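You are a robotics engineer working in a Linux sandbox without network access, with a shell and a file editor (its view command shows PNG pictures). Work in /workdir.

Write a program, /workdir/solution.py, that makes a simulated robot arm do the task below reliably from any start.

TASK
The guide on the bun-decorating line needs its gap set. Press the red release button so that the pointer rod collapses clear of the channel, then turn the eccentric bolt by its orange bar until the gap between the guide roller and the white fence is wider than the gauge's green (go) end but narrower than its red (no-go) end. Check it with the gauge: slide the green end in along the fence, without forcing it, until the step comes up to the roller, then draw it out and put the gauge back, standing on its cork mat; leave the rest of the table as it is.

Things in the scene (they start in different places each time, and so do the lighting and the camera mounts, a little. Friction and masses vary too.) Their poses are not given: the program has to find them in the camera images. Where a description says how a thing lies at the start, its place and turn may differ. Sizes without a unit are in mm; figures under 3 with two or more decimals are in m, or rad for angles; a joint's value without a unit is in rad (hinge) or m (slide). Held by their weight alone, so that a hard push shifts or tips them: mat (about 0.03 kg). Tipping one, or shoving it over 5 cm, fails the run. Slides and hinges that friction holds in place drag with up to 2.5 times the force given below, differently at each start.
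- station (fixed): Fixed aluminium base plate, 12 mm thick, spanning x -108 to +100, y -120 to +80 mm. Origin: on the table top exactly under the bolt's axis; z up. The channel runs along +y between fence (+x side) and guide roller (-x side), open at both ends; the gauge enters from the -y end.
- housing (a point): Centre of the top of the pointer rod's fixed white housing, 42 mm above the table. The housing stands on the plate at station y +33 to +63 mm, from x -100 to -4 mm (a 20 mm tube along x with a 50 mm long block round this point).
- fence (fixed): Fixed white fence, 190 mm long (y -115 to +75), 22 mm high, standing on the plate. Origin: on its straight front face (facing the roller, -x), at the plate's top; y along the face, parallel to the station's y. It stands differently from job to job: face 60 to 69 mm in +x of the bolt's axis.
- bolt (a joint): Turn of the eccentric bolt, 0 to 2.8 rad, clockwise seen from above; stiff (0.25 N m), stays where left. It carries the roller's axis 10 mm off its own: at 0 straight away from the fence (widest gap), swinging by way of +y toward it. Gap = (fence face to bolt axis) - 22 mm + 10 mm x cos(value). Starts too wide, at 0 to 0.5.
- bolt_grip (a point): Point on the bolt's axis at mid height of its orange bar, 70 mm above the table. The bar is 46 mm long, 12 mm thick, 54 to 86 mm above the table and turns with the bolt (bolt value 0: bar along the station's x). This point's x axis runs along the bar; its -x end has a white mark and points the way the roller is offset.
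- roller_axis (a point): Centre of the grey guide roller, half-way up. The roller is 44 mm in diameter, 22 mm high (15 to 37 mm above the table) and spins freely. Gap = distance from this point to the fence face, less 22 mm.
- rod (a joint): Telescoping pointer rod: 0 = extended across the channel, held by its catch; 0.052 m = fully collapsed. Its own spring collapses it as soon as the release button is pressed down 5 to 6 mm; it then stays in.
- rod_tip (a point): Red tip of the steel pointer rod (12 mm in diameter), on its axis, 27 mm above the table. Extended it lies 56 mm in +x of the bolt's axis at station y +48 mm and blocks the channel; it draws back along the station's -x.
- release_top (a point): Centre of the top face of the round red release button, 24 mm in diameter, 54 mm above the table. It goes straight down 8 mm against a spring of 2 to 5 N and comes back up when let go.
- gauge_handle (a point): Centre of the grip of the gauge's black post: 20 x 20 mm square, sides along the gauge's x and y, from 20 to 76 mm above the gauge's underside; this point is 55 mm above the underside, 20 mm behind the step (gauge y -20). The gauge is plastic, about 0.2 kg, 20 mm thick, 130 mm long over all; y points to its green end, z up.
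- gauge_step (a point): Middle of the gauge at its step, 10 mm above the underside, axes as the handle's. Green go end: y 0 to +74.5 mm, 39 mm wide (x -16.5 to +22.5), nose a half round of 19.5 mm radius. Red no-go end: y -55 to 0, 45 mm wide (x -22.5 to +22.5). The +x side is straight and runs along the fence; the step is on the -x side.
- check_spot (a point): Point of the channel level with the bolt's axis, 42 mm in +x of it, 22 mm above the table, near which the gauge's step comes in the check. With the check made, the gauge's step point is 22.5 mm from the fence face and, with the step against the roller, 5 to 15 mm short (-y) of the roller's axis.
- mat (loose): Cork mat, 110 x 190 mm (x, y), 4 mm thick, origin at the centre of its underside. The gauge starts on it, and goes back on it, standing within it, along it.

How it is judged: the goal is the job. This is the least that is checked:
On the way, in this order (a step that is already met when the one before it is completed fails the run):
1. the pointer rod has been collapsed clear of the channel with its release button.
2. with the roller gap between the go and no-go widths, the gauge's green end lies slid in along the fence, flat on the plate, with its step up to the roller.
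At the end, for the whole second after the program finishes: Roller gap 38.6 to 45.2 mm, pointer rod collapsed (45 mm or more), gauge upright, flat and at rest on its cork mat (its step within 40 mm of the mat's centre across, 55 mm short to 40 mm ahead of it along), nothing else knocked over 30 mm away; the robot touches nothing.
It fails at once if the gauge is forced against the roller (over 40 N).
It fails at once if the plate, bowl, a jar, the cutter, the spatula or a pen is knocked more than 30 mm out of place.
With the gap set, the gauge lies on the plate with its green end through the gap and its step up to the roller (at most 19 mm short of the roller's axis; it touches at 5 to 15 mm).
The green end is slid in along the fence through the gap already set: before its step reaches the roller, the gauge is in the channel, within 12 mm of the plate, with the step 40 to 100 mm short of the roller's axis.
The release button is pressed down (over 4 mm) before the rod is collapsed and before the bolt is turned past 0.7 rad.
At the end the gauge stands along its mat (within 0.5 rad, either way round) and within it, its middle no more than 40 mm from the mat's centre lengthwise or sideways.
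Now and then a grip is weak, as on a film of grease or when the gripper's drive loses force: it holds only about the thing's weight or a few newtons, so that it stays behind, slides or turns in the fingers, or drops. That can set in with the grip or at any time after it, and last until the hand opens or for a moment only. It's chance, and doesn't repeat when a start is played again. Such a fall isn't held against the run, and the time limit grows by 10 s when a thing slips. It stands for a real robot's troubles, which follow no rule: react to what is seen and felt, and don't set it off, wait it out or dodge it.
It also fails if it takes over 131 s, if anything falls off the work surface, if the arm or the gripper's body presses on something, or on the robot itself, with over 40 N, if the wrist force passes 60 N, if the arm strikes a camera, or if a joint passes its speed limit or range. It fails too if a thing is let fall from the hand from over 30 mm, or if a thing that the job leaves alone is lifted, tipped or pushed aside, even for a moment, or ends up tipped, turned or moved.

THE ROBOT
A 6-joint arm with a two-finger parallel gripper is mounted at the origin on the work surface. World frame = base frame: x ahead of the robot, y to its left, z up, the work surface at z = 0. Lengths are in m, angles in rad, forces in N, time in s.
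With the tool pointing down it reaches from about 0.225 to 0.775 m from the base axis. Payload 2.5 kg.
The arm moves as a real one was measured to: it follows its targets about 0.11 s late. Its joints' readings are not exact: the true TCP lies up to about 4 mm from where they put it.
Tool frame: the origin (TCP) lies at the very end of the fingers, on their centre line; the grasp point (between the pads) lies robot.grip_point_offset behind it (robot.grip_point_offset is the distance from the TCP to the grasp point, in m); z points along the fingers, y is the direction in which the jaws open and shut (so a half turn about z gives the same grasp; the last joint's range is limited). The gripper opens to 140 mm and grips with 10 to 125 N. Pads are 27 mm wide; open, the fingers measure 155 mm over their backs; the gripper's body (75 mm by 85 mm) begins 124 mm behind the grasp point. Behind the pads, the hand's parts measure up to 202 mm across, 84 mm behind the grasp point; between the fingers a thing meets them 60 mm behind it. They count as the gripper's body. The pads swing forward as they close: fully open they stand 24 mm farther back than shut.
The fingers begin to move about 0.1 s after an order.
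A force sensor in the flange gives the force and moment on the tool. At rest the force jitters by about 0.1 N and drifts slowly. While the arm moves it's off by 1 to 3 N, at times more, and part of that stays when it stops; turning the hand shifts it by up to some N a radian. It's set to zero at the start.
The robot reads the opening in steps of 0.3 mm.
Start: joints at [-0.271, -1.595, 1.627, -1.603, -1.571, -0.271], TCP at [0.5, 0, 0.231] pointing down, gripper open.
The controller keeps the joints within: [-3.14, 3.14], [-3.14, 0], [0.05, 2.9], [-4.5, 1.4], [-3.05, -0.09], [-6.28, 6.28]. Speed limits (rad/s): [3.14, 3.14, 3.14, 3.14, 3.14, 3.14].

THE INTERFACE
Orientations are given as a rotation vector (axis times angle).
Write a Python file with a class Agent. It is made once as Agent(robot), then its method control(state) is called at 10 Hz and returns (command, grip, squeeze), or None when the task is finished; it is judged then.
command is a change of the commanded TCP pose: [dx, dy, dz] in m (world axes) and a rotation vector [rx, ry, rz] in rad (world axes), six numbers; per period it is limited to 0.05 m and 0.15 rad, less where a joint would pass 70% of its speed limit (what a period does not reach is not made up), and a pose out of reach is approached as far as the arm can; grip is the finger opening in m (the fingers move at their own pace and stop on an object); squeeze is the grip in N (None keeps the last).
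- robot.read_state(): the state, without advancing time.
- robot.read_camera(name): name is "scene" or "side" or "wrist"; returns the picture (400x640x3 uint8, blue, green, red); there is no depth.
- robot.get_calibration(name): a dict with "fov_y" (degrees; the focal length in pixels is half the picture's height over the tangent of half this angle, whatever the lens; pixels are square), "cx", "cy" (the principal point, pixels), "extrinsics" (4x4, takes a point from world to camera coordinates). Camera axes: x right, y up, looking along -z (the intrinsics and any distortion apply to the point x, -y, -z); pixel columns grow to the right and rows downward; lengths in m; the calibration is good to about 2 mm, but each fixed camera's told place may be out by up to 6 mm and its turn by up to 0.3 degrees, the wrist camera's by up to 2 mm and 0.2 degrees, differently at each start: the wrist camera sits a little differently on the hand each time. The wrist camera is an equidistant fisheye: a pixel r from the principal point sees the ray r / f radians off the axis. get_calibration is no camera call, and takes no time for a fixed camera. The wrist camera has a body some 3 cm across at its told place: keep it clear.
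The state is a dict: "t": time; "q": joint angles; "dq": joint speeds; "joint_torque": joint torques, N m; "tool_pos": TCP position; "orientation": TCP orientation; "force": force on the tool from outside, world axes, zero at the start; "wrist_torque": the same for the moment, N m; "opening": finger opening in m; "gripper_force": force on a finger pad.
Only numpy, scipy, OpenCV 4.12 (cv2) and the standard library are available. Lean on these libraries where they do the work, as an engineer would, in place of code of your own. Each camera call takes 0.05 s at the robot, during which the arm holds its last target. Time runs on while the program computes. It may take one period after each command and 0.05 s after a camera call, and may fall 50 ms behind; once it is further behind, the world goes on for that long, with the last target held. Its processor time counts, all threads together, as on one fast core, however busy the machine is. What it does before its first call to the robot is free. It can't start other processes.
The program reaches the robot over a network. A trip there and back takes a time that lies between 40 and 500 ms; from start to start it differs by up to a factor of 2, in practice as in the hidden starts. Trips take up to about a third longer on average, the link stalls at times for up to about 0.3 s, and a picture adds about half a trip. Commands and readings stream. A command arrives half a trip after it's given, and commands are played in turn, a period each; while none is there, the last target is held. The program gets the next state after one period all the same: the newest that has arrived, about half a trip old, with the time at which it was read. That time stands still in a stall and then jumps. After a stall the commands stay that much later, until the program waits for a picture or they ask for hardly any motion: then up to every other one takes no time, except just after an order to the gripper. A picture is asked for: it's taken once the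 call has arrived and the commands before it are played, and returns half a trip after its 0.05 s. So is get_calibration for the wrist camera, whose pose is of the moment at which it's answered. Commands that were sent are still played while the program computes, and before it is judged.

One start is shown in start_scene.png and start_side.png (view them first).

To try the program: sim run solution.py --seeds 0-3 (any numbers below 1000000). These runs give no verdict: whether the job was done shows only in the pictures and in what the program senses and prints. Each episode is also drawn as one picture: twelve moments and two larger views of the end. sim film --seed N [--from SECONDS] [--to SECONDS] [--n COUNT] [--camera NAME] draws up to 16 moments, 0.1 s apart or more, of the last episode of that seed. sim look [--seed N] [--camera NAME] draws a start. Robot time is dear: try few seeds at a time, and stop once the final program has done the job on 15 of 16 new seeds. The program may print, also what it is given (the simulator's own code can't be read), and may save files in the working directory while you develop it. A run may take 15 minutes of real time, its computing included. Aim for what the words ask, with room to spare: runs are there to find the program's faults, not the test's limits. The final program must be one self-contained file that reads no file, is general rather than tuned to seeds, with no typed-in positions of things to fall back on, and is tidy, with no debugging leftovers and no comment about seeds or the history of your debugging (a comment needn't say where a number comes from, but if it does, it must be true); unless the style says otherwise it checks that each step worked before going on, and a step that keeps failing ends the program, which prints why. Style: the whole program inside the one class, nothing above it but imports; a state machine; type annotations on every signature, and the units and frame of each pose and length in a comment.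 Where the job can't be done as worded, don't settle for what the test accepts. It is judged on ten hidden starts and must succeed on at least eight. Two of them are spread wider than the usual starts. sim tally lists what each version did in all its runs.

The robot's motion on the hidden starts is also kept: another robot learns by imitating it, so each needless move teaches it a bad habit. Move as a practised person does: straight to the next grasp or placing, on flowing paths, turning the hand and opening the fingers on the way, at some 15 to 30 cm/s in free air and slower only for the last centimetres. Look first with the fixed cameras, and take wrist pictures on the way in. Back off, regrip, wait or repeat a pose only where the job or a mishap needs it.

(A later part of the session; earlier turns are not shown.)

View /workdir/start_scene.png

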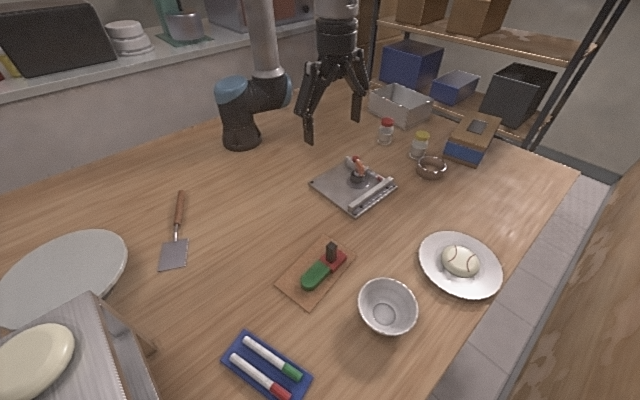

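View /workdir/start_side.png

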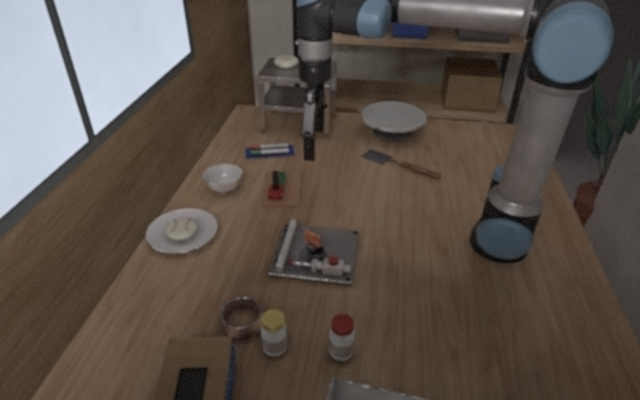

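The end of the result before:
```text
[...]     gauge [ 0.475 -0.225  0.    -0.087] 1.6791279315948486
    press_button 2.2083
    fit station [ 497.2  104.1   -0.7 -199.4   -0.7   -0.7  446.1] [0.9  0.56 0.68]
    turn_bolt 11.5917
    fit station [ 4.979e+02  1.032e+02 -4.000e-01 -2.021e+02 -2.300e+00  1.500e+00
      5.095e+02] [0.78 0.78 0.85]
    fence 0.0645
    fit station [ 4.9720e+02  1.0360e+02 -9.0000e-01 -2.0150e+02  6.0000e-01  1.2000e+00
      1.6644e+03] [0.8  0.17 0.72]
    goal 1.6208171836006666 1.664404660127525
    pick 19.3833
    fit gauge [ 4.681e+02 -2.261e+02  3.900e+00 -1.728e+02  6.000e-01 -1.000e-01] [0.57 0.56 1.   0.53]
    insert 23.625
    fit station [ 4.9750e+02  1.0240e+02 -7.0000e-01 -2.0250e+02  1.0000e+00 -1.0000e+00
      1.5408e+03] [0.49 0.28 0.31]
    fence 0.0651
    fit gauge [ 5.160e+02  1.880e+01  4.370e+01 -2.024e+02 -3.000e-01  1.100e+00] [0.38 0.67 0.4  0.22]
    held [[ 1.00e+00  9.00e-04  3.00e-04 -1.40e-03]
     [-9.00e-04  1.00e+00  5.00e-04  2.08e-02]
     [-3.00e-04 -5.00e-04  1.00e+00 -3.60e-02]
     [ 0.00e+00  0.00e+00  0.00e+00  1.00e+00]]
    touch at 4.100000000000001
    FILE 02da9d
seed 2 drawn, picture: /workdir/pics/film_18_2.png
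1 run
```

```bash
cd /workdir; cat > show.py <<'E'
import sys,pickle,numpy as np
np.set_printoptions(suppress=True,linewidth=220,formatter={'float':lambda v:f'{v:7.2f}'})
D=pickle.load(open(f'data/{sys.argv[1]}.pkl','rb')); t0,t1=map(float,sys.argv[2:4]); k=int(sys.argv[4]) if len(sys.argv)>4 else 1
import cv2
for st,h,g,ph,S in D['log'][::k]:
    if t0<=st['t']<=t1:
        Rm=cv2.Rodrigues(st['orientation'])[0]; L=lambda p:S[:3,:3].T@(p-S[:3,3])*1e3
        print(f"{st['t']:.2f}",ph,L(h[:3]),L(st['tool_pos']),f"{h[3]:.3f} {np.arctan2(Rm[1,0],Rm[0,0]):.3f}",S[:3,:3].T@st['force'],S[:3,:3].T@st['wrist_torque'],f"{st['opening']*1e3:.1f} {st['gripper_force']:.0f}")
E
python3 show.py a_2 5.5 18.5; python3 show.py a_2 21 48 3
```

View /workdir/pics/film_18_2.png

```text
5.53  [ -58.00   48.00   50.00] [ -58.01   48.00   54.56] -0.646 -0.646 [  -1.45   -0.97    0.36] [   0.01    0.00   -0.01] 0.0 0
5.62  [ -58.00   48.00   50.00] [ -58.00   48.00   53.46] -0.646 -0.646 [  -0.71   -0.96    0.61] [  -0.01    0.00    0.00] 0.0 0
5.72  [ -58.00   48.00   50.00] [ -58.00   48.00   52.45] -0.646 -0.646 [  -1.06   -1.35    3.10] [  -0.04    0.24    0.01] 0.0 1
5.83  [ -58.00   48.00   50.00] [ -57.98   48.01   51.33] -0.646 -0.646 [  -1.64   -1.42    3.97] [  -0.11    0.42    0.00] 0.0 1
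5.93  [ -58.00   48.00   50.00] [ -57.98   48.01   50.60] -0.646 -0.646 [  -2.09   -1.59    3.91] [  -0.12    0.45   -0.01] 0.0 2
6.04  [ -58.00   48.00   50.00] [ -57.98   48.01   50.21] -0.646 -0.646 [  -1.66   -0.99    3.87] [  -0.13    0.47    0.01] 0.0 2
6.12  [ -58.00   48.00   50.00] [ -57.98   48.02   50.15] -0.646 -0.646 [  -2.22   -1.27    3.99] [  -0.14    0.50    0.01] 0.0 2
6.21  [ -58.00   48.00   49.30] [ -57.98   48.02   50.13] -0.646 -0.646 [  -1.99   -1.26    4.10] [  -0.14    0.51   -0.00] 0.0 2
6.29  [ -58.00   48.00   49.30] [ -57.98   48.02   50.13] -0.646 -0.646 [  -2.38   -1.08    4.33] [  -0.15    0.51   -0.00] 0.0 2
6.39  [ -58.00   48.00   49.30] [ -57.98   48.02   50.13] -0.646 -0.646 [  -1.96   -1.23    4.07] [  -0.15    0.51    0.01] 0.0 2
6.53  [ -58.00   48.00   49.30] [ -57.98   48.02   50.13] -0.646 -0.646 [  -1.72   -1.18    4.13] [  -0.14    0.50   -0.00] 0.0 2
6.63  [ -58.00   48.00   49.30] [ -57.97   48.02   49.96] -0.646 -0.646 [  -2.42   -1.26    4.03] [  -0.15    0.56    0.00] 0.0 2
6.74  [ -58.00   48.00   49.30] [ -57.98   48.01   49.53] -0.646 -0.646 [  -1.80   -1.14    4.09] [  -0.14    0.52    0.01] 0.0 2
6.84  [ -58.00   48.00   48.60] [ -57.98   48.02   49.46] -0.646 -0.646 [  -1.90   -1.00    4.11] [  -0.16    0.55    0.01] 0.0 2
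6.92  [ -58.00   48.00   48.60] [ -57.98   48.02   49.45] -0.646 -0.646 [  -1.64   -0.81    4.33] [  -0.16    0.55    0.01] 0.0 2
7.02  [ -58.00   48.00   48.60] [ -57.98   48.02   49.44] -0.646 -0.646 [  -1.73   -1.25    4.45] [  -0.16    0.55    0.00] 0.0 2
7.12  [ -58.00   48.00   48.60] [ -57.98   48.02   49.44] -0.646 -0.646 [  -1.74   -1.12    4.16] [  -0.16    0.56    0.01] 0.0 2
7.22  [ -58.00   48.00   48.60] [ -57.98   48.02   49.36] -0.646 -0.646 [  -2.17   -1.25    4.08] [  -0.17    0.60    0.02] 0.0 2
7.28  [ -58.00   48.00   48.60] [ -57.97   48.02   49.11] -0.646 -0.646 [  -2.45   -1.48    4.35] [  -0.17    0.58    0.00] 0.0 2
7.38  [ -58.00   48.00   47.90] [ -57.98   48.02   48.82] -0.646 -0.646 [  -2.23   -1.05    4.16] [  -0.17    0.57    0.01] 0.0 2
7.48  [ -58.00   48.00   47.90] [ -57.99   48.02   48.76] -0.646 -0.646 [  -2.26   -0.93    4.14] [  -0.16    0.59    0.00] 0.0 2
7.62  [ -58.00   48.00   47.90] [ -57.98   48.02   48.75] -0.646 -0.646 [  -2.52   -0.89    4.06] [  -0.18    0.59    0.01] 0.0 2
7.74  [ -58.00   48.00   47.90] [ -57.99   48.02   48.75] -0.646 -0.646 [  -2.45   -1.10    4.34] [  -0.17    0.59    0.00] 0.0 2
7.84  [ -58.00   48.00   47.90] [ -57.97   48.02   48.61] -0.646 -0.646 [  -2.86   -1.56    4.08] [  -0.19    0.64    0.01] 0.0 2
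7.94  [ -58.00   48.00   47.90] [ -57.99   48.02   48.18] -0.646 -0.646 [  -1.93   -1.52    4.28] [  -0.17    0.60    0.00] 0.0 2
8.02  [ -58.00   48.00   47.20] [ -57.99   48.02   48.09] -0.646 -0.646 [  -2.29   -1.63    4.63] [  -0.17    0.64    0.02] 0.0 2
8.12  [ -58.00   48.00   47.20] [ -57.99   48.02   48.06] -0.646 -0.646 [  -1.95   -1.14    4.77] [  -0.19    0.65    0.00] 0.0 2
8.21  [ -58.00   48.00   47.20] [ -57.98   48.02   48.06] -0.646 -0.646 [  -2.23   -1.42    4.45] [  -0.19    0.64    0.01] 0.0 2
8.32  [ -58.00   48.00   47.20] [ -57.98   48.02   48.06] -0.646 -0.646 [  -2.11   -1.40    4.61] [  -0.19    0.64    0.02] 0.0 2
8.43  [ -58.00   48.00   47.20] [ -57.97   48.02   48.03] -0.646 -0.646 [  -2.36   -1.53    4.85] [  -0.20    0.69    0.02] 0.0 2
8.53  [ -58.00   48.00   47.20] [ -57.99   48.02   47.64] -0.646 -0.646 [  -1.83   -1.50    4.44] [  -0.19    0.67    0.01] 0.0 2
8.64  [ -58.00   48.00   46.50] [ -57.98   48.02   47.37] -0.646 -0.646 [  -1.60   -2.09    3.64] [  -0.14    0.49    0.02] 0.0 2
8.72  [ -58.00   48.00   46.50] [ -57.98   48.01   47.34] -0.646 -0.646 [  -1.61   -1.60    3.53] [  -0.14    0.51    0.01] 0.0 2
8.82  [ -58.00   48.00   46.50] [ -57.98   48.02   47.33] -0.646 -0.646 [  -1.41   -1.69    3.62] [  -0.15    0.51    0.02] 0.0 2
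8.87  [ -58.00   48.00   46.50] [ -57.98   48.02   47.34] -0.646 -0.646 [  -1.64   -1.51    3.94] [  -0.14    0.51    0.02] 0.0 2
9.03  [ -58.00   48.00   46.50] [ -57.98   48.02   47.31] -0.646 -0.646 [  -2.07   -1.88    3.69] [  -0.16    0.55    0.01] 0.0 2
9.11  [ -58.00   48.00   46.50] [ -57.98   48.02   46.99] -0.646 -0.646 [  -2.13   -1.50    3.80] [  -0.16    0.55    0.01] 0.0 2
9.21  [ -58.00   48.00   45.80] [ -57.98   48.01   46.70] -0.646 -0.646 [  -1.79   -1.96    3.80] [  -0.15    0.53    0.01] 0.0 2
9.32  [ -58.00   48.00   45.80] [ -57.98   48.02   46.65] -0.646 -0.646 [  -1.56   -2.06    3.76] [  -0.16    0.55    0.01] 0.0 2
9.43  [ -58.00   48.00   45.80] [ -57.98   48.02   46.64] -0.646 -0.646 [  -1.96   -1.41    3.94] [  -0.16    0.56    0.01] 0.0 2
9.52  [ -58.00   48.00   45.80] [ -57.98   48.02   46.65] -0.646 -0.646 [  -2.08   -1.84    4.17] [  -0.16    0.56    0.02] 0.0 2
9.62  [ -58.00   48.00   45.80] [ -57.98   48.02   46.63] -0.646 -0.646 [  -2.01   -1.92    3.83] [  -0.17    0.58    0.01] 0.0 2
9.73  [ -58.00   48.00   45.80] [ -57.98   48.02   46.19] -0.646 -0.646 [  -2.01   -2.17    3.87] [  -0.16    0.57    0.01] 0.0 2
9.83  [ -58.00   48.00   45.10] [ -57.99   48.02   45.99] -0.646 -0.646 [  -1.93   -1.89    4.30] [  -0.17    0.57    0.00] 0.0 2
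9.93  [ -58.00   48.00   45.10] [ -57.98   48.02   45.96] -0.646 -0.646 [  -2.01   -1.91    4.00] [  -0.16    0.58    0.02] 0.0 2
10.03  [ -58.00   48.00   45.10] [ -57.98   48.02   45.95] -0.646 -0.646 [  -2.20   -1.84    4.58] [  -0.18    0.59   -0.00] 0.0 2
10.13  [ -58.00   48.00   45.10] [ -57.98   48.02   45.96] -0.646 -0.646 [  -2.10   -1.89    4.16] [  -0.17    0.61   -0.00] 0.0 2
10.24  [ -58.00   48.00   45.10] [ -57.97   48.02   45.91] -0.646 -0.646 [  -2.18   -2.02    4.42] [  -0.20    0.65    0.01] 0.0 2
10.33  [ -58.00   48.00   45.10] [ -57.98   48.02   45.50] -0.646 -0.646 [  -2.06   -1.72    4.14] [  -0.18    0.62    0.02] 0.0 2
10.38  [ -58.00   48.00   44.40] [ -57.98   48.02   45.36] -0.646 -0.646 [  -2.29   -1.30    4.48] [  -0.17    0.61    0.01] 0.0 2
10.48  [ -58.00   48.00   44.40] [ -57.98   48.02   45.27] -0.646 -0.646 [  -2.13   -2.01    4.10] [  -0.19    0.64    0.01] 0.0 2
10.60  [ -58.00   48.00   44.40] [ -57.98   48.02   45.26] -0.646 -0.646 [  -2.41   -1.94    4.40] [  -0.18    0.62    0.00] 0.0 2
10.70  [ -58.00   48.00   44.40] [ -57.98   48.02   45.26] -0.646 -0.646 [  -1.87   -1.71    4.16] [  -0.19    0.65    0.02] 0.0 2
10.83  [ -58.00   48.00   44.40] [ -57.97   48.02   45.23] -0.646 -0.646 [  -2.43   -2.11    4.38] [  -0.20    0.68    0.01] 0.0 2
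10.94  [ -58.00   48.00   44.40] [ -57.98   48.02   44.77] -0.646 -0.646 [  -2.14   -2.15    4.24] [  -0.18    0.66    0.02] 0.0 2
11.03  [ -58.01   48.00   43.70] [ -57.98   48.02   44.61] -0.646 -0.646 [  -1.73   -2.45    4.26] [  -0.19    0.67    0.01] 0.0 2
11.12  [ -58.01   48.00   43.70] [ -57.98   48.02   44.58] -0.646 -0.646 [  -1.90   -2.31    4.54] [  -0.19    0.69    0.01] 0.0 2
11.18  [ -58.01   48.00   43.70] [ -57.98   48.02   44.57] -0.646 -0.646 [  -2.04   -2.36    4.49] [  -0.20    0.68    0.02] 0.0 2
11.33  [ -58.01   48.00   43.70] [ -57.98   48.02   44.57] -0.646 -0.646 [  -2.13   -1.87    4.20] [  -0.20    0.69    0.02] 0.0 2
11.41  [ -58.01   48.00   43.70] [ -57.98   48.02   44.57] -0.646 -0.646 [  -2.17   -2.21    4.66] [  -0.20    0.70    0.01] 0.0 2
11.54  [ -58.01   48.00   43.70] [ -57.91   48.06   44.31] -0.646 -0.645 [  -5.54   -3.43   13.70] [  -0.54    1.94    0.02] 0.0 7
11.59  [ -58.00   48.00   46.07] [ -57.89   48.07   44.29] -0.646 -0.645 [  -6.06   -3.53   14.33] [  -0.61    2.12    0.02] 0.0 7
11.67  [ -57.99   47.99   62.33] [ -57.89   48.07   44.29] -0.646 -0.645 [  -6.27   -3.72   14.63] [  -0.64    2.17    0.03] 0.0 7
11.83  [ -56.67   46.91   87.14] [ -57.89   48.08   44.30] -0.646 -0.645 [  -6.11   -3.74   14.61] [  -0.63    2.17    0.01] 0.0 7
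11.93  [ -47.00   38.90  103.27] [ -57.88   48.07   44.30] -0.646 -0.645 [  -6.04   -3.45   14.47] [  -0.64    2.17    0.03] 0.0 7
12.03  [ -28.98   23.98  105.39] [ -57.95   48.05   44.38] -0.646 -0.645 [  -4.43   -3.41   10.33] [  -0.51    1.67    0.01] 0.0 5
12.07  [ -10.95    9.07  105.15] [ -58.00   48.02   44.59] -0.646 -0.645 [  -1.93   -2.56    3.50] [  -0.24    0.74    0.01] 0.0 2
12.24  [  -1.29    1.07  105.02] [ -58.11   47.83   59.21] -0.646 -0.646 [   0.18   -1.14   -3.08] [   0.02    0.03   -0.00] 0.0 0
12.34  [  -0.00    0.00  105.00] [ -56.06   46.67   80.26] -0.646 -0.645 [  -0.76   -0.21    1.00] [   0.15    0.15   -0.00] 0.0 0
12.44  [  -0.00    0.00  105.00] [ -47.89   40.42   97.77] -0.646 -0.645 [  -0.69    0.42    2.18] [   0.16    0.18    0.01] 16.3 0
12.53  [  -0.00    0.00  105.00] [ -34.19   29.11  104.01] -0.646 -0.645 [  -0.90   -1.10    0.03] [   0.02    0.05   -0.00] 38.3 0
12.63  [  -1.01    0.46  104.00] [ -18.38   15.24  104.85] -0.646 -0.645 [   0.37   -3.09    0.87] [  -0.12   -0.15   -0.00] 40.0 0
13.24  [  -0.89    0.41   98.82] [  -1.03    0.46  104.66] -0.654 -0.646 [  -1.17   -1.19   -0.24] [   0.01   -0.00   -0.00] 40.0 0
13.33  [  -0.66    0.30   88.00] [  -1.03    0.47  104.66] -0.669 -0.646 [  -1.09   -1.27    0.17] [   0.01    0.00    0.00] 40.0 0
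13.42  [  -0.37    0.17   74.67] [  -1.02    0.46  104.67] -0.688 -0.646 [  -1.02   -1.23    0.00] [   0.01   -0.00    0.00] 40.0 0
13.56  [  -0.13    0.06   63.84] [  -0.99    0.47  104.32] -0.703 -0.646 [  -0.93   -1.10    0.41] [   0.01    0.00    0.00] 40.0 0
13.66  [  -0.01    0.01   58.66] [  -0.84    0.46  101.56] -0.711 -0.650 [   0.20   -0.50    0.32] [  -0.00    0.00    0.00] 40.0 0
13.74  [  -0.00    0.00   58.00] [  -0.59    0.43   96.16] -0.712 -0.658 [  -0.14   -1.75   -0.40] [   0.02   -0.01    0.01] 40.0 0
13.86  [  -0.00    0.00   58.00] [  -0.33    0.30   83.42] -0.712 -0.676 [   0.04   -1.75   -0.46] [   0.00   -0.00    0.00] 40.0 0
13.97  [  -0.00    0.00   58.00] [  -0.24    0.13   70.49] -0.712 -0.694 [  -0.91   -0.38    0.02] [   0.01   -0.03   -0.00] 40.0 0
14.02  [  -0.00    0.00   58.00] [  -0.29    0.05   65.72] -0.712 -0.700 [  -0.89   -2.33   -1.09] [   0.01   -0.01    0.01] 40.0 0
14.07  [  -0.00    0.00   58.00] [  -0.22    0.01   61.81] -0.712 -0.706 [   0.05   -1.01   -0.20] [   0.00   -0.01   -0.00] 40.0 0
14.27  [  -0.00    0.00   58.00] [  -0.07   -0.02   58.07] -0.712 -0.711 [  -0.17   -0.54    0.11] [   0.00   -0.00    0.02] 32.2 0
14.35  [  -0.00    0.00   58.00] [  -0.00    0.03   58.01] -0.712 -0.711 [   2.40    6.41    5.62] [   1.71   -0.65    0.34] 11.5 14
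14.41  [  -0.00    0.00   58.00] [   0.12    0.18   58.30] -0.712 -0.712 [  -1.64   -0.01    5.81] [   0.29    0.63   -0.23] 8.8 80
14.52  [  -0.00    0.00   58.00] [   0.12    0.17   58.31] -0.712 -0.712 [  -1.83    0.08    5.65] [   0.28    0.66   -0.21] 8.8 80
14.66  [  -0.00    0.00   58.00] [   0.12    0.17   58.30] -0.712 -0.712 [  -1.63    0.36    5.83] [   0.28    0.66   -0.21] 8.8 80
14.76  [  -0.00    0.00   58.00] [   0.12    0.18   58.30] -0.712 -0.712 [  -1.76   -0.17    5.68] [   0.28    0.65   -0.21] 8.8 80
14.82  [  -0.00    0.00   58.00] [   0.13    0.17   58.32] -0.712 -0.712 [  -1.91   -0.10    5.73] [   0.29    0.66   -0.21] 8.8 80
14.92  [  -0.00    0.00   58.00] [   0.13    0.18   58.31] -0.712 -0.712 [  -1.88   -0.02    5.67] [   0.29    0.66   -0.21] 8.8 80
15.06  [  -0.00    0.00   58.00] [   0.13    0.17   58.31] -0.715 -0.712 [  -1.93    0.05    5.77] [   0.28    0.65   -0.21] 8.8 80
15.17  [  -0.00    0.00   58.00] [   0.12    0.17   58.30] -0.743 -0.712 [  -1.93    0.23    5.75] [   0.29    0.65   -0.21] 8.8 80
15.27  [  -0.00    0.00   58.00] [   0.13    0.17   58.31] -0.804 -0.712 [  -1.80    0.03    5.80] [   0.29    0.65   -0.21] 8.8 80
15.36  [  -0.00    0.00   58.00] [   0.13    0.17   58.32] -0.881 -0.712 [  -1.91    0.07    6.00] [   0.28    0.65   -0.21] 8.8 80
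15.45  [  -0.00    0.00   58.00] [   0.13    0.17   58.32] -0.958 -0.712 [  -1.73   -0.10    6.12] [   0.28    0.64   -0.16] 8.8 80
15.55  [  -0.00    0.00   58.00] [   0.13    0.17   58.31] -1.035 -0.720 [  -2.05    0.11    6.15] [   0.20    0.64    0.32] 8.8 80
15.65  [  -0.00    0.00   58.00] [   0.12    0.18   58.31] -1.113 -0.748 [  -2.04    0.20    5.63] [   0.18    0.61    0.30] 8.8 80
15.75  [  -0.00    0.00   58.00] [   0.12    0.17   58.32] -1.190 -0.802 [  -2.95    0.04    5.74] [   0.18    0.62    0.31] 8.8 80
15.86  [  -0.00    0.00   58.00] [   0.12    0.17   58.31] -1.267 -0.881 [  -2.38    0.03    6.40] [   0.15    0.64    0.30] 8.8 80
15.95  [  -0.00    0.00   58.00] [   0.12    0.17   58.31] -1.344 -0.951 [  -1.59   -0.39    6.18] [   0.15    0.64    0.31] 8.8 80
16.06  [  -0.00    0.00   58.00] [   0.11    0.17   58.31] -1.422 -1.034 [  -2.61    0.02    6.20] [   0.15    0.65    0.32] 8.8 80
16.16  [  -0.00    0.00   58.00] [   0.12    0.17   58.31] -1.499 -1.111 [  -2.86   -0.55    5.30] [   0.15    0.65    0.32] 8.8 80
16.25  [  -0.00    0.00   58.00] [   0.12    0.16   58.31] -1.576 -1.182 [  -2.24   -0.65    5.60] [   0.14    0.66    0.32] 8.8 80
16.36  [  -0.00    0.00   58.00] [   0.12    0.16   58.31] -1.654 -1.259 [  -2.31   -0.22    5.92] [   0.13    0.64    0.31] 8.8 80
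16.44  [  -0.00    0.00   58.00] [   0.11    0.16   58.31] -1.731 -1.319 [  -2.54    0.35    5.29] [   0.11    0.66    0.31] 8.8 80
16.54  [  -0.00    0.00   58.00] [   0.11    0.16   58.31] -1.791 -1.395 [  -2.83   -1.19    6.11] [   0.11    0.68    0.31] 8.8 80
16.64  [  -0.00    0.00   58.00] [   0.11    0.16   58.31] -1.819 -1.472 [  -2.95   -0.71    5.41] [   0.11    0.66    0.32] 8.8 80
16.73  [  -0.00    0.00   58.00] [   0.11    0.16   58.31] -1.823 -1.536 [  -3.60   -1.33    5.24] [   0.11    0.68    0.32] 8.8 80
16.79  [  -0.00    0.00   58.00] [   0.11    0.16   58.32] -1.823 -1.588 [  -3.22   -1.01    5.39] [   0.10    0.67    0.32] 8.8 80
16.97  [  -0.00    0.00   58.00] [   0.11    0.16   58.32] -1.823 -1.720 [  -2.43   -0.45    5.45] [   0.08    0.68    0.32] 8.8 80
17.05  [  -0.00    0.00   58.00] [   0.11    0.15   58.32] -1.823 -1.771 [  -3.38   -0.08    5.61] [   0.08    0.68    0.31] 8.8 80
17.17  [  -0.00    0.00   58.00] [   0.10    0.15   58.30] -1.823 -1.810 [  -4.35   -0.28    5.66] [   0.07    0.69    0.31] 8.8 80
17.27  [  -0.00    0.00   58.00] [   0.11    0.15   58.32] -1.823 -1.820 [  -3.57   -0.13    5.28] [   0.07    0.69    0.31] 8.8 80
17.32  [  -0.00    0.00   58.00] [   0.11    0.15   58.32] -1.823 -1.822 [  -3.65    0.18    5.43] [   0.07    0.70    0.31] 8.8 80
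17.38  [  -0.00    0.00   58.00] [   0.11    0.15   58.32] -1.823 -1.822 [  -3.87    0.07    5.62] [   0.07    0.69    0.30] 8.8 80
17.55  [  -0.00    0.00   58.00] [   0.11    0.15   58.32] -1.823 -1.822 [  -3.88    0.01    5.29] [   0.06    0.69    0.30] 8.8 80
17.66  [  -0.00    0.00   58.00] [   0.11    0.15   58.32] -1.823 -1.822 [  -3.67   -0.09    5.22] [   0.06    0.68    0.30] 8.8 80
17.75  [  -0.00    0.00   58.00] [   0.11    0.15   58.32] -1.823 -1.822 [  -3.89    0.10    5.25] [   0.08    0.69    0.31] 8.8 80
17.82  [  -0.00    0.00   58.00] [   0.10    0.15   58.31] -1.823 -1.822 [  -3.68    0.26    5.20] [   0.07    0.68    0.31] 8.8 80
17.93  [  -0.00   -0.00   58.67] [   0.11    0.15   58.32] -1.823 -1.822 [  -3.81   -0.04    5.63] [   0.07    0.68    0.30] 8.8 80
18.05  [  -0.01   -0.01   63.93] [   0.11    0.15   58.32] -1.823 -1.822 [  -3.63    0.10    5.49] [   0.08    0.69    0.30] 8.8 80
18.17  [  -0.02   -0.04   74.92] [  -0.03    0.02   58.00] -1.823 -1.823 [  -1.82   -0.94   -0.14] [   0.00   -0.02    0.02] 28.8 0
18.22  [  -0.03   -0.08   88.45] [  -0.00    0.01   58.01] -1.823 -1.823 [  -2.02   -0.64    0.04] [  -0.00   -0.02    0.02] 41.4 0
18.32  [  -0.04   -0.10   99.44] [   0.00   -0.00   58.01] -1.823 -1.823 [  -1.55   -0.75   -0.35] [   0.00   -0.02    0.02] 49.8 0
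18.38  [  -0.05   -0.12  104.70] [  -0.03   -0.01   58.12] -1.823 -1.823 [  -1.84   -0.66   -0.17] [   0.01   -0.02    0.01] 49.8 0
21.14  [  46.20 -346.25  106.10] [  37.80 -279.79  106.10] -0.087 -0.420 [  -0.90   -1.67   -0.13] [   0.01    0.01    0.00] 49.8 0
21.95  [  45.42 -346.50   99.85] [  46.20 -346.25  106.10] -0.095 -0.087 [   0.30   -0.19   -0.05] [   0.00    0.01    0.00] 49.8 0
22.26  [  40.29 -348.13   58.91] [  46.18 -346.31  105.53] -0.149 -0.088 [   0.36   -0.72    0.85] [   0.01   -0.01    0.00] 49.8 0
22.54  [  38.05 -348.84   40.98] [  43.51 -347.29   82.90] -0.173 -0.118 [   0.42   -1.45    0.14] [   0.01   -0.02    0.01] 49.8 0
22.82  [  38.05 -348.84   40.98] [  38.88 -348.47   48.56] -0.173 -0.163 [   0.29   -0.09    0.17] [  -0.00    0.02   -0.01] 49.8 0
23.13  [  38.05 -348.84   40.98] [  38.03 -348.83   40.98] -0.173 -0.173 [  -0.33   -0.47    0.78] [  -0.01    0.00   -0.01] 23.4 0
23.40  [  38.05 -348.84   40.98] [  38.22 -348.97   41.17] -0.173 -0.173 [   0.08   -0.59    2.61] [  -0.05   -0.06   -0.01] 18.6 49
23.73  [  38.04 -348.84   48.75] [  38.22 -348.97   41.17] -0.173 -0.173 [  -0.36   -1.06    2.48] [  -0.06   -0.06   -0.00] 18.6 49
23.99  [  37.99 -347.58   81.16] [  38.22 -348.97   41.17] -0.173 -0.173 [  -0.12   -0.87    2.50] [  -0.05   -0.06   -0.01] 18.6 49
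24.33  [  37.76 -290.42   81.83] [  37.70 -348.68   55.09] -0.180 -0.173 [  -0.31   -1.05   -2.81] [  -0.05    0.02    0.00] 18.6 49
24.64  [  37.44 -211.24   81.49] [  38.00 -341.11   81.07] -0.189 -0.174 [   0.51   -3.76   -2.15] [  -0.45    0.03   -0.01] 18.6 49
24.87  [  37.13 -132.08   81.14] [  37.88 -294.82   81.59] -0.198 -0.179 [   0.46   -1.03   -2.49] [  -0.10    0.02    0.03] 18.6 49
25.23  [  37.00 -100.04   81.00] [  37.54 -198.33   81.22] -0.202 -0.190 [   0.99   -0.73   -2.70] [  -0.06    0.03   -0.01] 18.6 49
25.51  [  36.79  -98.86   80.18] [  36.96 -133.82   80.79] -0.202 -0.198 [  -0.36   -0.95   -1.76] [   0.01    0.01    0.01] 18.6 49
26.37  [  39.42 -100.44   57.45] [  36.50  -98.83   80.58] -0.202 -0.202 [   0.46   -0.89   -3.01] [  -0.06    0.03    0.00] 18.6 49
26.71  [  40.05 -100.82   52.01] [  37.03  -99.18   75.51] -0.202 -0.202 [  -0.34   -1.19   -2.20] [  -0.04    0.08   -0.00] 18.6 49
26.98  [  40.05 -100.82   52.01] [  39.18 -100.49   56.53] -0.202 -0.202 [  -0.90   -0.38   -3.95] [  -0.07    0.01   -0.00] 18.6 49
27.27  [  40.05 -100.82   51.31] [  39.80 -100.83   51.78] -0.202 -0.202 [  -0.16   -0.78   -2.83] [  -0.07    0.01    0.00] 18.6 49
27.58  [  40.05 -100.82   51.31] [  39.83 -100.83   51.77] -0.202 -0.202 [  -0.22   -0.72   -3.10] [  -0.07    0.01   -0.01] 18.6 49
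27.87  [  40.05 -100.82   50.61] [  39.81 -100.83   51.09] -0.202 -0.202 [   0.04   -0.48   -2.66] [  -0.06    0.01    0.00] 18.6 49
28.20  [  40.05 -100.82   50.61] [  39.83 -100.82   51.07] -0.202 -0.202 [  -0.07   -0.69   -2.64] [  -0.07    0.01    0.01] 18.6 49
28.52  [  40.05 -100.82   49.91] [  39.83 -100.83   50.38] -0.202 -0.202 [   0.36   -0.82   -2.71] [  -0.06    0.03    0.00] 18.6 49
28.79  [  40.05 -100.82   49.91] [  39.83 -100.83   50.38] -0.202 -0.202 [   0.21   -0.57   -2.40] [  -0.07    0.02   -0.00] 18.6 49
29.07  [  40.05 -100.82   49.21] [  39.81 -100.83   49.73] -0.202 -0.202 [   0.17   -0.89   -2.65] [  -0.05    0.02    0.01] 18.6 49
29.37  [  40.05 -100.82   49.21] [  39.83 -100.83   49.68] -0.202 -0.202 [   0.18   -0.87   -2.72] [  -0.06    0.02   -0.00] 18.6 49
29.69  [  40.05 -100.82   48.51] [  39.83 -100.82   49.04] -0.202 -0.202 [  -0.30   -0.77   -1.70] [  -0.05    0.13    0.00] 18.6 49
29.98  [  40.05 -100.82   48.51] [  39.87 -100.83   49.04] -0.202 -0.202 [   0.01   -0.85   -1.97] [  -0.07    0.11   -0.00] 18.6 49
30.32  [  40.08 -100.73   48.52] [  40.05 -100.83   48.91] -0.202 -0.202 [  -5.11   -0.46    9.57] [  -0.05    1.66   -0.01] 18.6 50
30.58  [  41.56  -95.81   49.25] [  40.05 -100.83   48.92] -0.202 -0.202 [  -4.86   -0.32    9.92] [  -0.04    1.68   -0.02] 18.6 50
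30.88  [  43.04  -89.26   49.98] [  40.11 -100.60   48.94] -0.202 -0.202 [  -6.00   -4.11    9.44] [  -1.11    2.05   -0.07] 18.6 50
31.22  [  43.06  -78.30   49.98] [  40.63  -96.52   49.18] -0.202 -0.202 [ -12.81   -7.49    9.11] [  -1.99    4.34   -0.06] 18.6 50
31.49  [  43.06  -66.60   49.96] [  41.14  -90.64   49.41] -0.202 -0.202 [ -17.57   -8.73    9.78] [  -2.49    6.23   -0.04] 18.6 50
31.80  [  43.06  -54.90   49.95] [  41.20  -79.87   49.42] -0.202 -0.202 [ -17.36   -8.64    9.45] [  -2.48    6.20   -0.07] 18.6 50
32.11  [  43.06  -43.21   49.94] [  41.21  -67.82   49.38] -0.202 -0.202 [ -17.12   -8.95    8.40] [  -2.43    6.08   -0.07] 18.6 50
32.40  [  43.06  -31.52   49.92] [  41.22  -56.42   49.36] -0.202 -0.202 [ -17.38   -8.53    8.30] [  -2.38    5.95   -0.09] 18.6 50
32.71  [  43.06  -26.80   49.92] [  41.23  -44.37   49.32] -0.202 -0.202 [ -17.01   -7.82    8.64] [  -2.34    5.82   -0.08] 18.6 50
33.01  [  43.06  -26.80   49.92] [  41.24  -32.76   49.29] -0.202 -0.202 [ -15.98   -7.99    7.55] [  -2.26    5.67   -0.09] 18.6 50
33.30  [  43.06  -26.80   49.92] [  41.25  -27.59   49.27] -0.202 -0.202 [ -16.22   -8.03    7.66] [  -2.23    5.59   -0.09] 18.6 50
33.56  [  43.06  -26.10   49.92] [  41.24  -27.53   49.28] -0.202 -0.202 [ -16.16   -7.96    7.52] [  -2.24    5.60   -0.08] 18.6 50
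33.87  [  43.06  -26.10   49.92] [  41.25  -27.15   49.27] -0.202 -0.202 [ -16.63   -7.96    7.46] [  -2.23    5.59   -0.10] 18.6 50
34.20  [  43.06  -25.40   49.92] [  41.25  -26.83   49.27] -0.202 -0.202 [ -16.13   -8.27    7.27] [  -2.24    5.59   -0.09] 18.6 50
34.47  [  43.06  -25.40   49.92] [  41.25  -26.45   49.28] -0.202 -0.202 [ -15.82   -8.06    7.14] [  -2.21    5.59   -0.08] 18.6 50
34.78  [  43.06  -24.70   49.91] [  41.25  -26.13   49.28] -0.202 -0.202 [ -16.20   -8.59    7.06] [  -2.23    5.58   -0.10] 18.6 50
35.10  [  43.06  -24.70   49.91] [  41.25  -25.61   49.27] -0.202 -0.202 [ -16.04   -8.04    7.10] [  -2.21    5.57   -0.09] 18.6 50
35.40  [  43.06  -24.00   49.91] [  41.25  -25.43   49.27] -0.202 -0.202 [ -16.01   -8.13    7.20] [  -2.23    5.58   -0.08] 18.6 50
35.71  [  43.06  -24.00   49.91] [  41.25  -24.88   49.27] -0.202 -0.202 [ -15.60   -7.75    7.04] [  -2.22    5.57   -0.08] 18.6 50
35.98  [  43.06  -23.30   49.91] [  41.25  -24.72   49.27] -0.202 -0.202 [ -15.65   -7.82    6.88] [  -2.24    5.59   -0.09] 18.6 50
36.30  [  43.06  -23.30   49.91] [  41.25  -24.30   49.27] -0.202 -0.202 [ -15.68   -7.56    6.91] [  -2.22    5.56   -0.08] 18.6 50
36.61  [  43.06  -22.60   49.91] [  41.25  -24.03   49.27] -0.202 -0.202 [ -15.86   -7.58    7.14] [  -2.23    5.56   -0.09] 18.6 50
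36.88  [  43.06  -22.60   49.91] [  41.25  -23.68   49.27] -0.202 -0.202 [ -15.80   -7.61    7.14] [  -2.22    5.56   -0.08] 18.6 50
37.18  [  43.06  -21.90   49.91] [  41.26  -23.32   49.27] -0.202 -0.202 [ -15.44   -7.75    7.35] [  -2.22    5.56   -0.09] 18.6 50
37.51  [  43.06  -21.90   49.91] [  41.26  -22.86   49.26] -0.202 -0.202 [ -15.81   -7.55    7.25] [  -2.21    5.53   -0.08] 18.6 50
37.82  [  43.06  -21.20   49.91] [  41.25  -22.62   49.26] -0.202 -0.202 [ -15.85   -7.61    7.81] [  -2.23    5.55   -0.10] 18.6 50
38.11  [  43.06  -21.20   49.91] [  41.25  -22.10   49.26] -0.202 -0.202 [ -15.26   -8.19    7.36] [  -2.20    5.54   -0.09] 18.6 50
38.41  [  43.06  -20.50   49.91] [  41.26  -21.92   49.26] -0.202 -0.202 [ -15.85   -8.01    7.26] [  -2.22    5.54   -0.08] 18.6 50
38.72  [  43.06  -20.50   49.91] [  41.25  -21.37   49.26] -0.202 -0.202 [ -15.67   -7.77    7.21] [  -2.20    5.52   -0.09] 18.6 50
39.01  [  43.06  -19.80   49.91] [  41.25  -21.22   49.26] -0.202 -0.202 [ -15.54   -7.21    7.58] [  -2.23    5.53   -0.09] 18.6 50
39.30  [  43.06  -19.80   49.91] [  41.26  -20.73   49.26] -0.202 -0.202 [ -15.71   -7.74    6.78] [  -2.19    5.52   -0.09] 18.6 50
39.60  [  43.06  -19.10   49.91] [  41.25  -20.51   49.26] -0.202 -0.202 [ -15.86   -7.90    7.62] [  -2.22    5.52   -0.08] 18.6 50
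39.87  [  43.06  -19.10   49.91] [  41.26  -20.18   49.26] -0.202 -0.202 [ -15.74   -7.69    6.60] [  -2.20    5.52   -0.09] 18.6 50
40.16  [  43.06  -18.40   49.91] [  41.25  -19.81   49.25] -0.202 -0.202 [ -15.78   -7.94    7.07] [  -2.21    5.52   -0.09] 18.6 50
40.51  [  43.06  -18.40   49.91] [  41.26  -19.29   49.26] -0.202 -0.202 [ -16.11   -7.83    6.70] [  -2.19    5.50   -0.09] 18.6 50
40.77  [  43.06  -17.70   49.91] [  41.25  -19.12   49.25] -0.202 -0.202 [ -16.21   -7.65    6.60] [  -2.20    5.50   -0.10] 18.6 50
41.07  [  43.06  -17.70   49.91] [  41.26  -18.78   49.26] -0.202 -0.202 [ -16.04   -7.97    6.55] [  -2.19    5.50   -0.08] 18.6 50
41.40  [  43.06  -17.00   49.91] [  41.25  -18.41   49.25] -0.202 -0.202 [ -15.98   -7.79    7.26] [  -2.20    5.50   -0.09] 18.6 50
41.72  [  43.06  -17.00   49.91] [  41.26  -17.92   49.25] -0.202 -0.202 [ -16.59   -8.61    7.19] [  -2.40    5.54   -0.09] 18.6 50
41.99  [  43.06  -16.30   49.90] [  41.25  -17.83   49.25] -0.202 -0.202 [ -16.53   -8.84    7.35] [  -2.50    5.56   -0.09] 18.6 50
42.30  [  43.06  -16.30   49.90] [  41.25  -17.48   49.25] -0.202 -0.202 [ -16.76  -10.46    8.34] [  -2.95    5.66   -0.10] 18.6 50
42.60  [  43.06  -15.60   49.90] [  41.26  -17.38   49.25] -0.202 -0.202 [ -16.74  -10.92    8.15] [  -3.09    5.70   -0.08] 18.6 50
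42.91  [  43.06  -15.60   49.90] [  41.26  -17.05   49.26] -0.202 -0.202 [ -17.36  -12.84    9.34] [  -3.69    5.86   -0.09] 18.6 50
43.21  [  43.06  -14.90   49.90] [  41.26  -16.97   49.26] -0.202 -0.202 [ -17.54  -13.27    9.18] [  -3.81    5.89   -0.09] 18.6 50
43.49  [  43.06  -14.90   49.90] [  41.26  -16.69   49.27] -0.202 -0.202 [ -18.06  -14.86   10.26] [  -4.43    6.08   -0.09] 18.6 50
43.80  [  43.06  -15.30   49.90] [  41.26  -16.59   49.28] -0.202 -0.202 [ -18.24  -15.56   10.10] [  -4.58    6.13   -0.08] 18.6 50
44.71  [  43.06  -34.62   49.93] [  41.25  -16.58   49.28] -0.202 -0.202 [ -18.34  -15.73   10.34] [  -4.59    6.13   -0.08] 18.6 50
45.01  [  43.06  -62.50   49.96] [  41.26  -19.42   49.31] -0.202 -0.201 [ -14.56    4.87    5.37] [   1.96    4.97   -0.06] 18.6 50
45.31  [  43.06  -90.27   49.99] [  41.19  -42.76   49.31] -0.202 -0.201 [ -15.85    6.45    6.49] [   2.04    5.37   -0.03] 18.6 50
45.58  [  43.06 -100.80   50.01] [  41.17  -67.46   49.37] -0.202 -0.201 [ -15.78    6.25    8.27] [   2.25    5.74   -0.02] 18.6 50
45.89  [  43.08 -100.78   72.27] [  41.19  -93.46   49.45] -0.202 -0.201 [ -17.66    6.12    9.26] [   2.38    5.91    0.03] 18.6 50
46.21  [  42.43 -132.38   81.71] [  40.99 -100.32   50.71] -0.198 -0.201 [  -8.00    0.43   -6.48] [   0.14    3.22    0.00] 18.6 49
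46.48  [  40.80 -211.06   81.45] [  42.48 -101.54   75.30] -0.189 -0.201 [  -0.54   -0.28   -0.72] [   0.12    0.41    0.04] 18.6 49
46.79  [  39.17 -289.79   81.20] [  42.14 -149.85   81.43] -0.180 -0.195 [  -0.67   -1.52   -2.77] [  -0.01    0.02    0.01] 18.6 49
47.09  [  38.00 -346.37   80.60] [  40.59 -228.17   81.19] -0.173 -0.187 [  -0.38    0.09   -3.83] [  -0.06    0.02   -0.01] 18.6 49
47.38  [  37.95 -347.63   61.01] [  39.00 -304.46   80.93] -0.173 -0.178 [  -0.57   -1.18   -3.72] [  -0.22    0.02   -0.00] 18.6 49
47.69  [  37.94 -347.65   41.42] [  37.90 -346.65   77.90] -0.173 -0.174 [   0.15   -0.48   -1.62] [  -0.17    0.02   -0.00] 18.6 49
```

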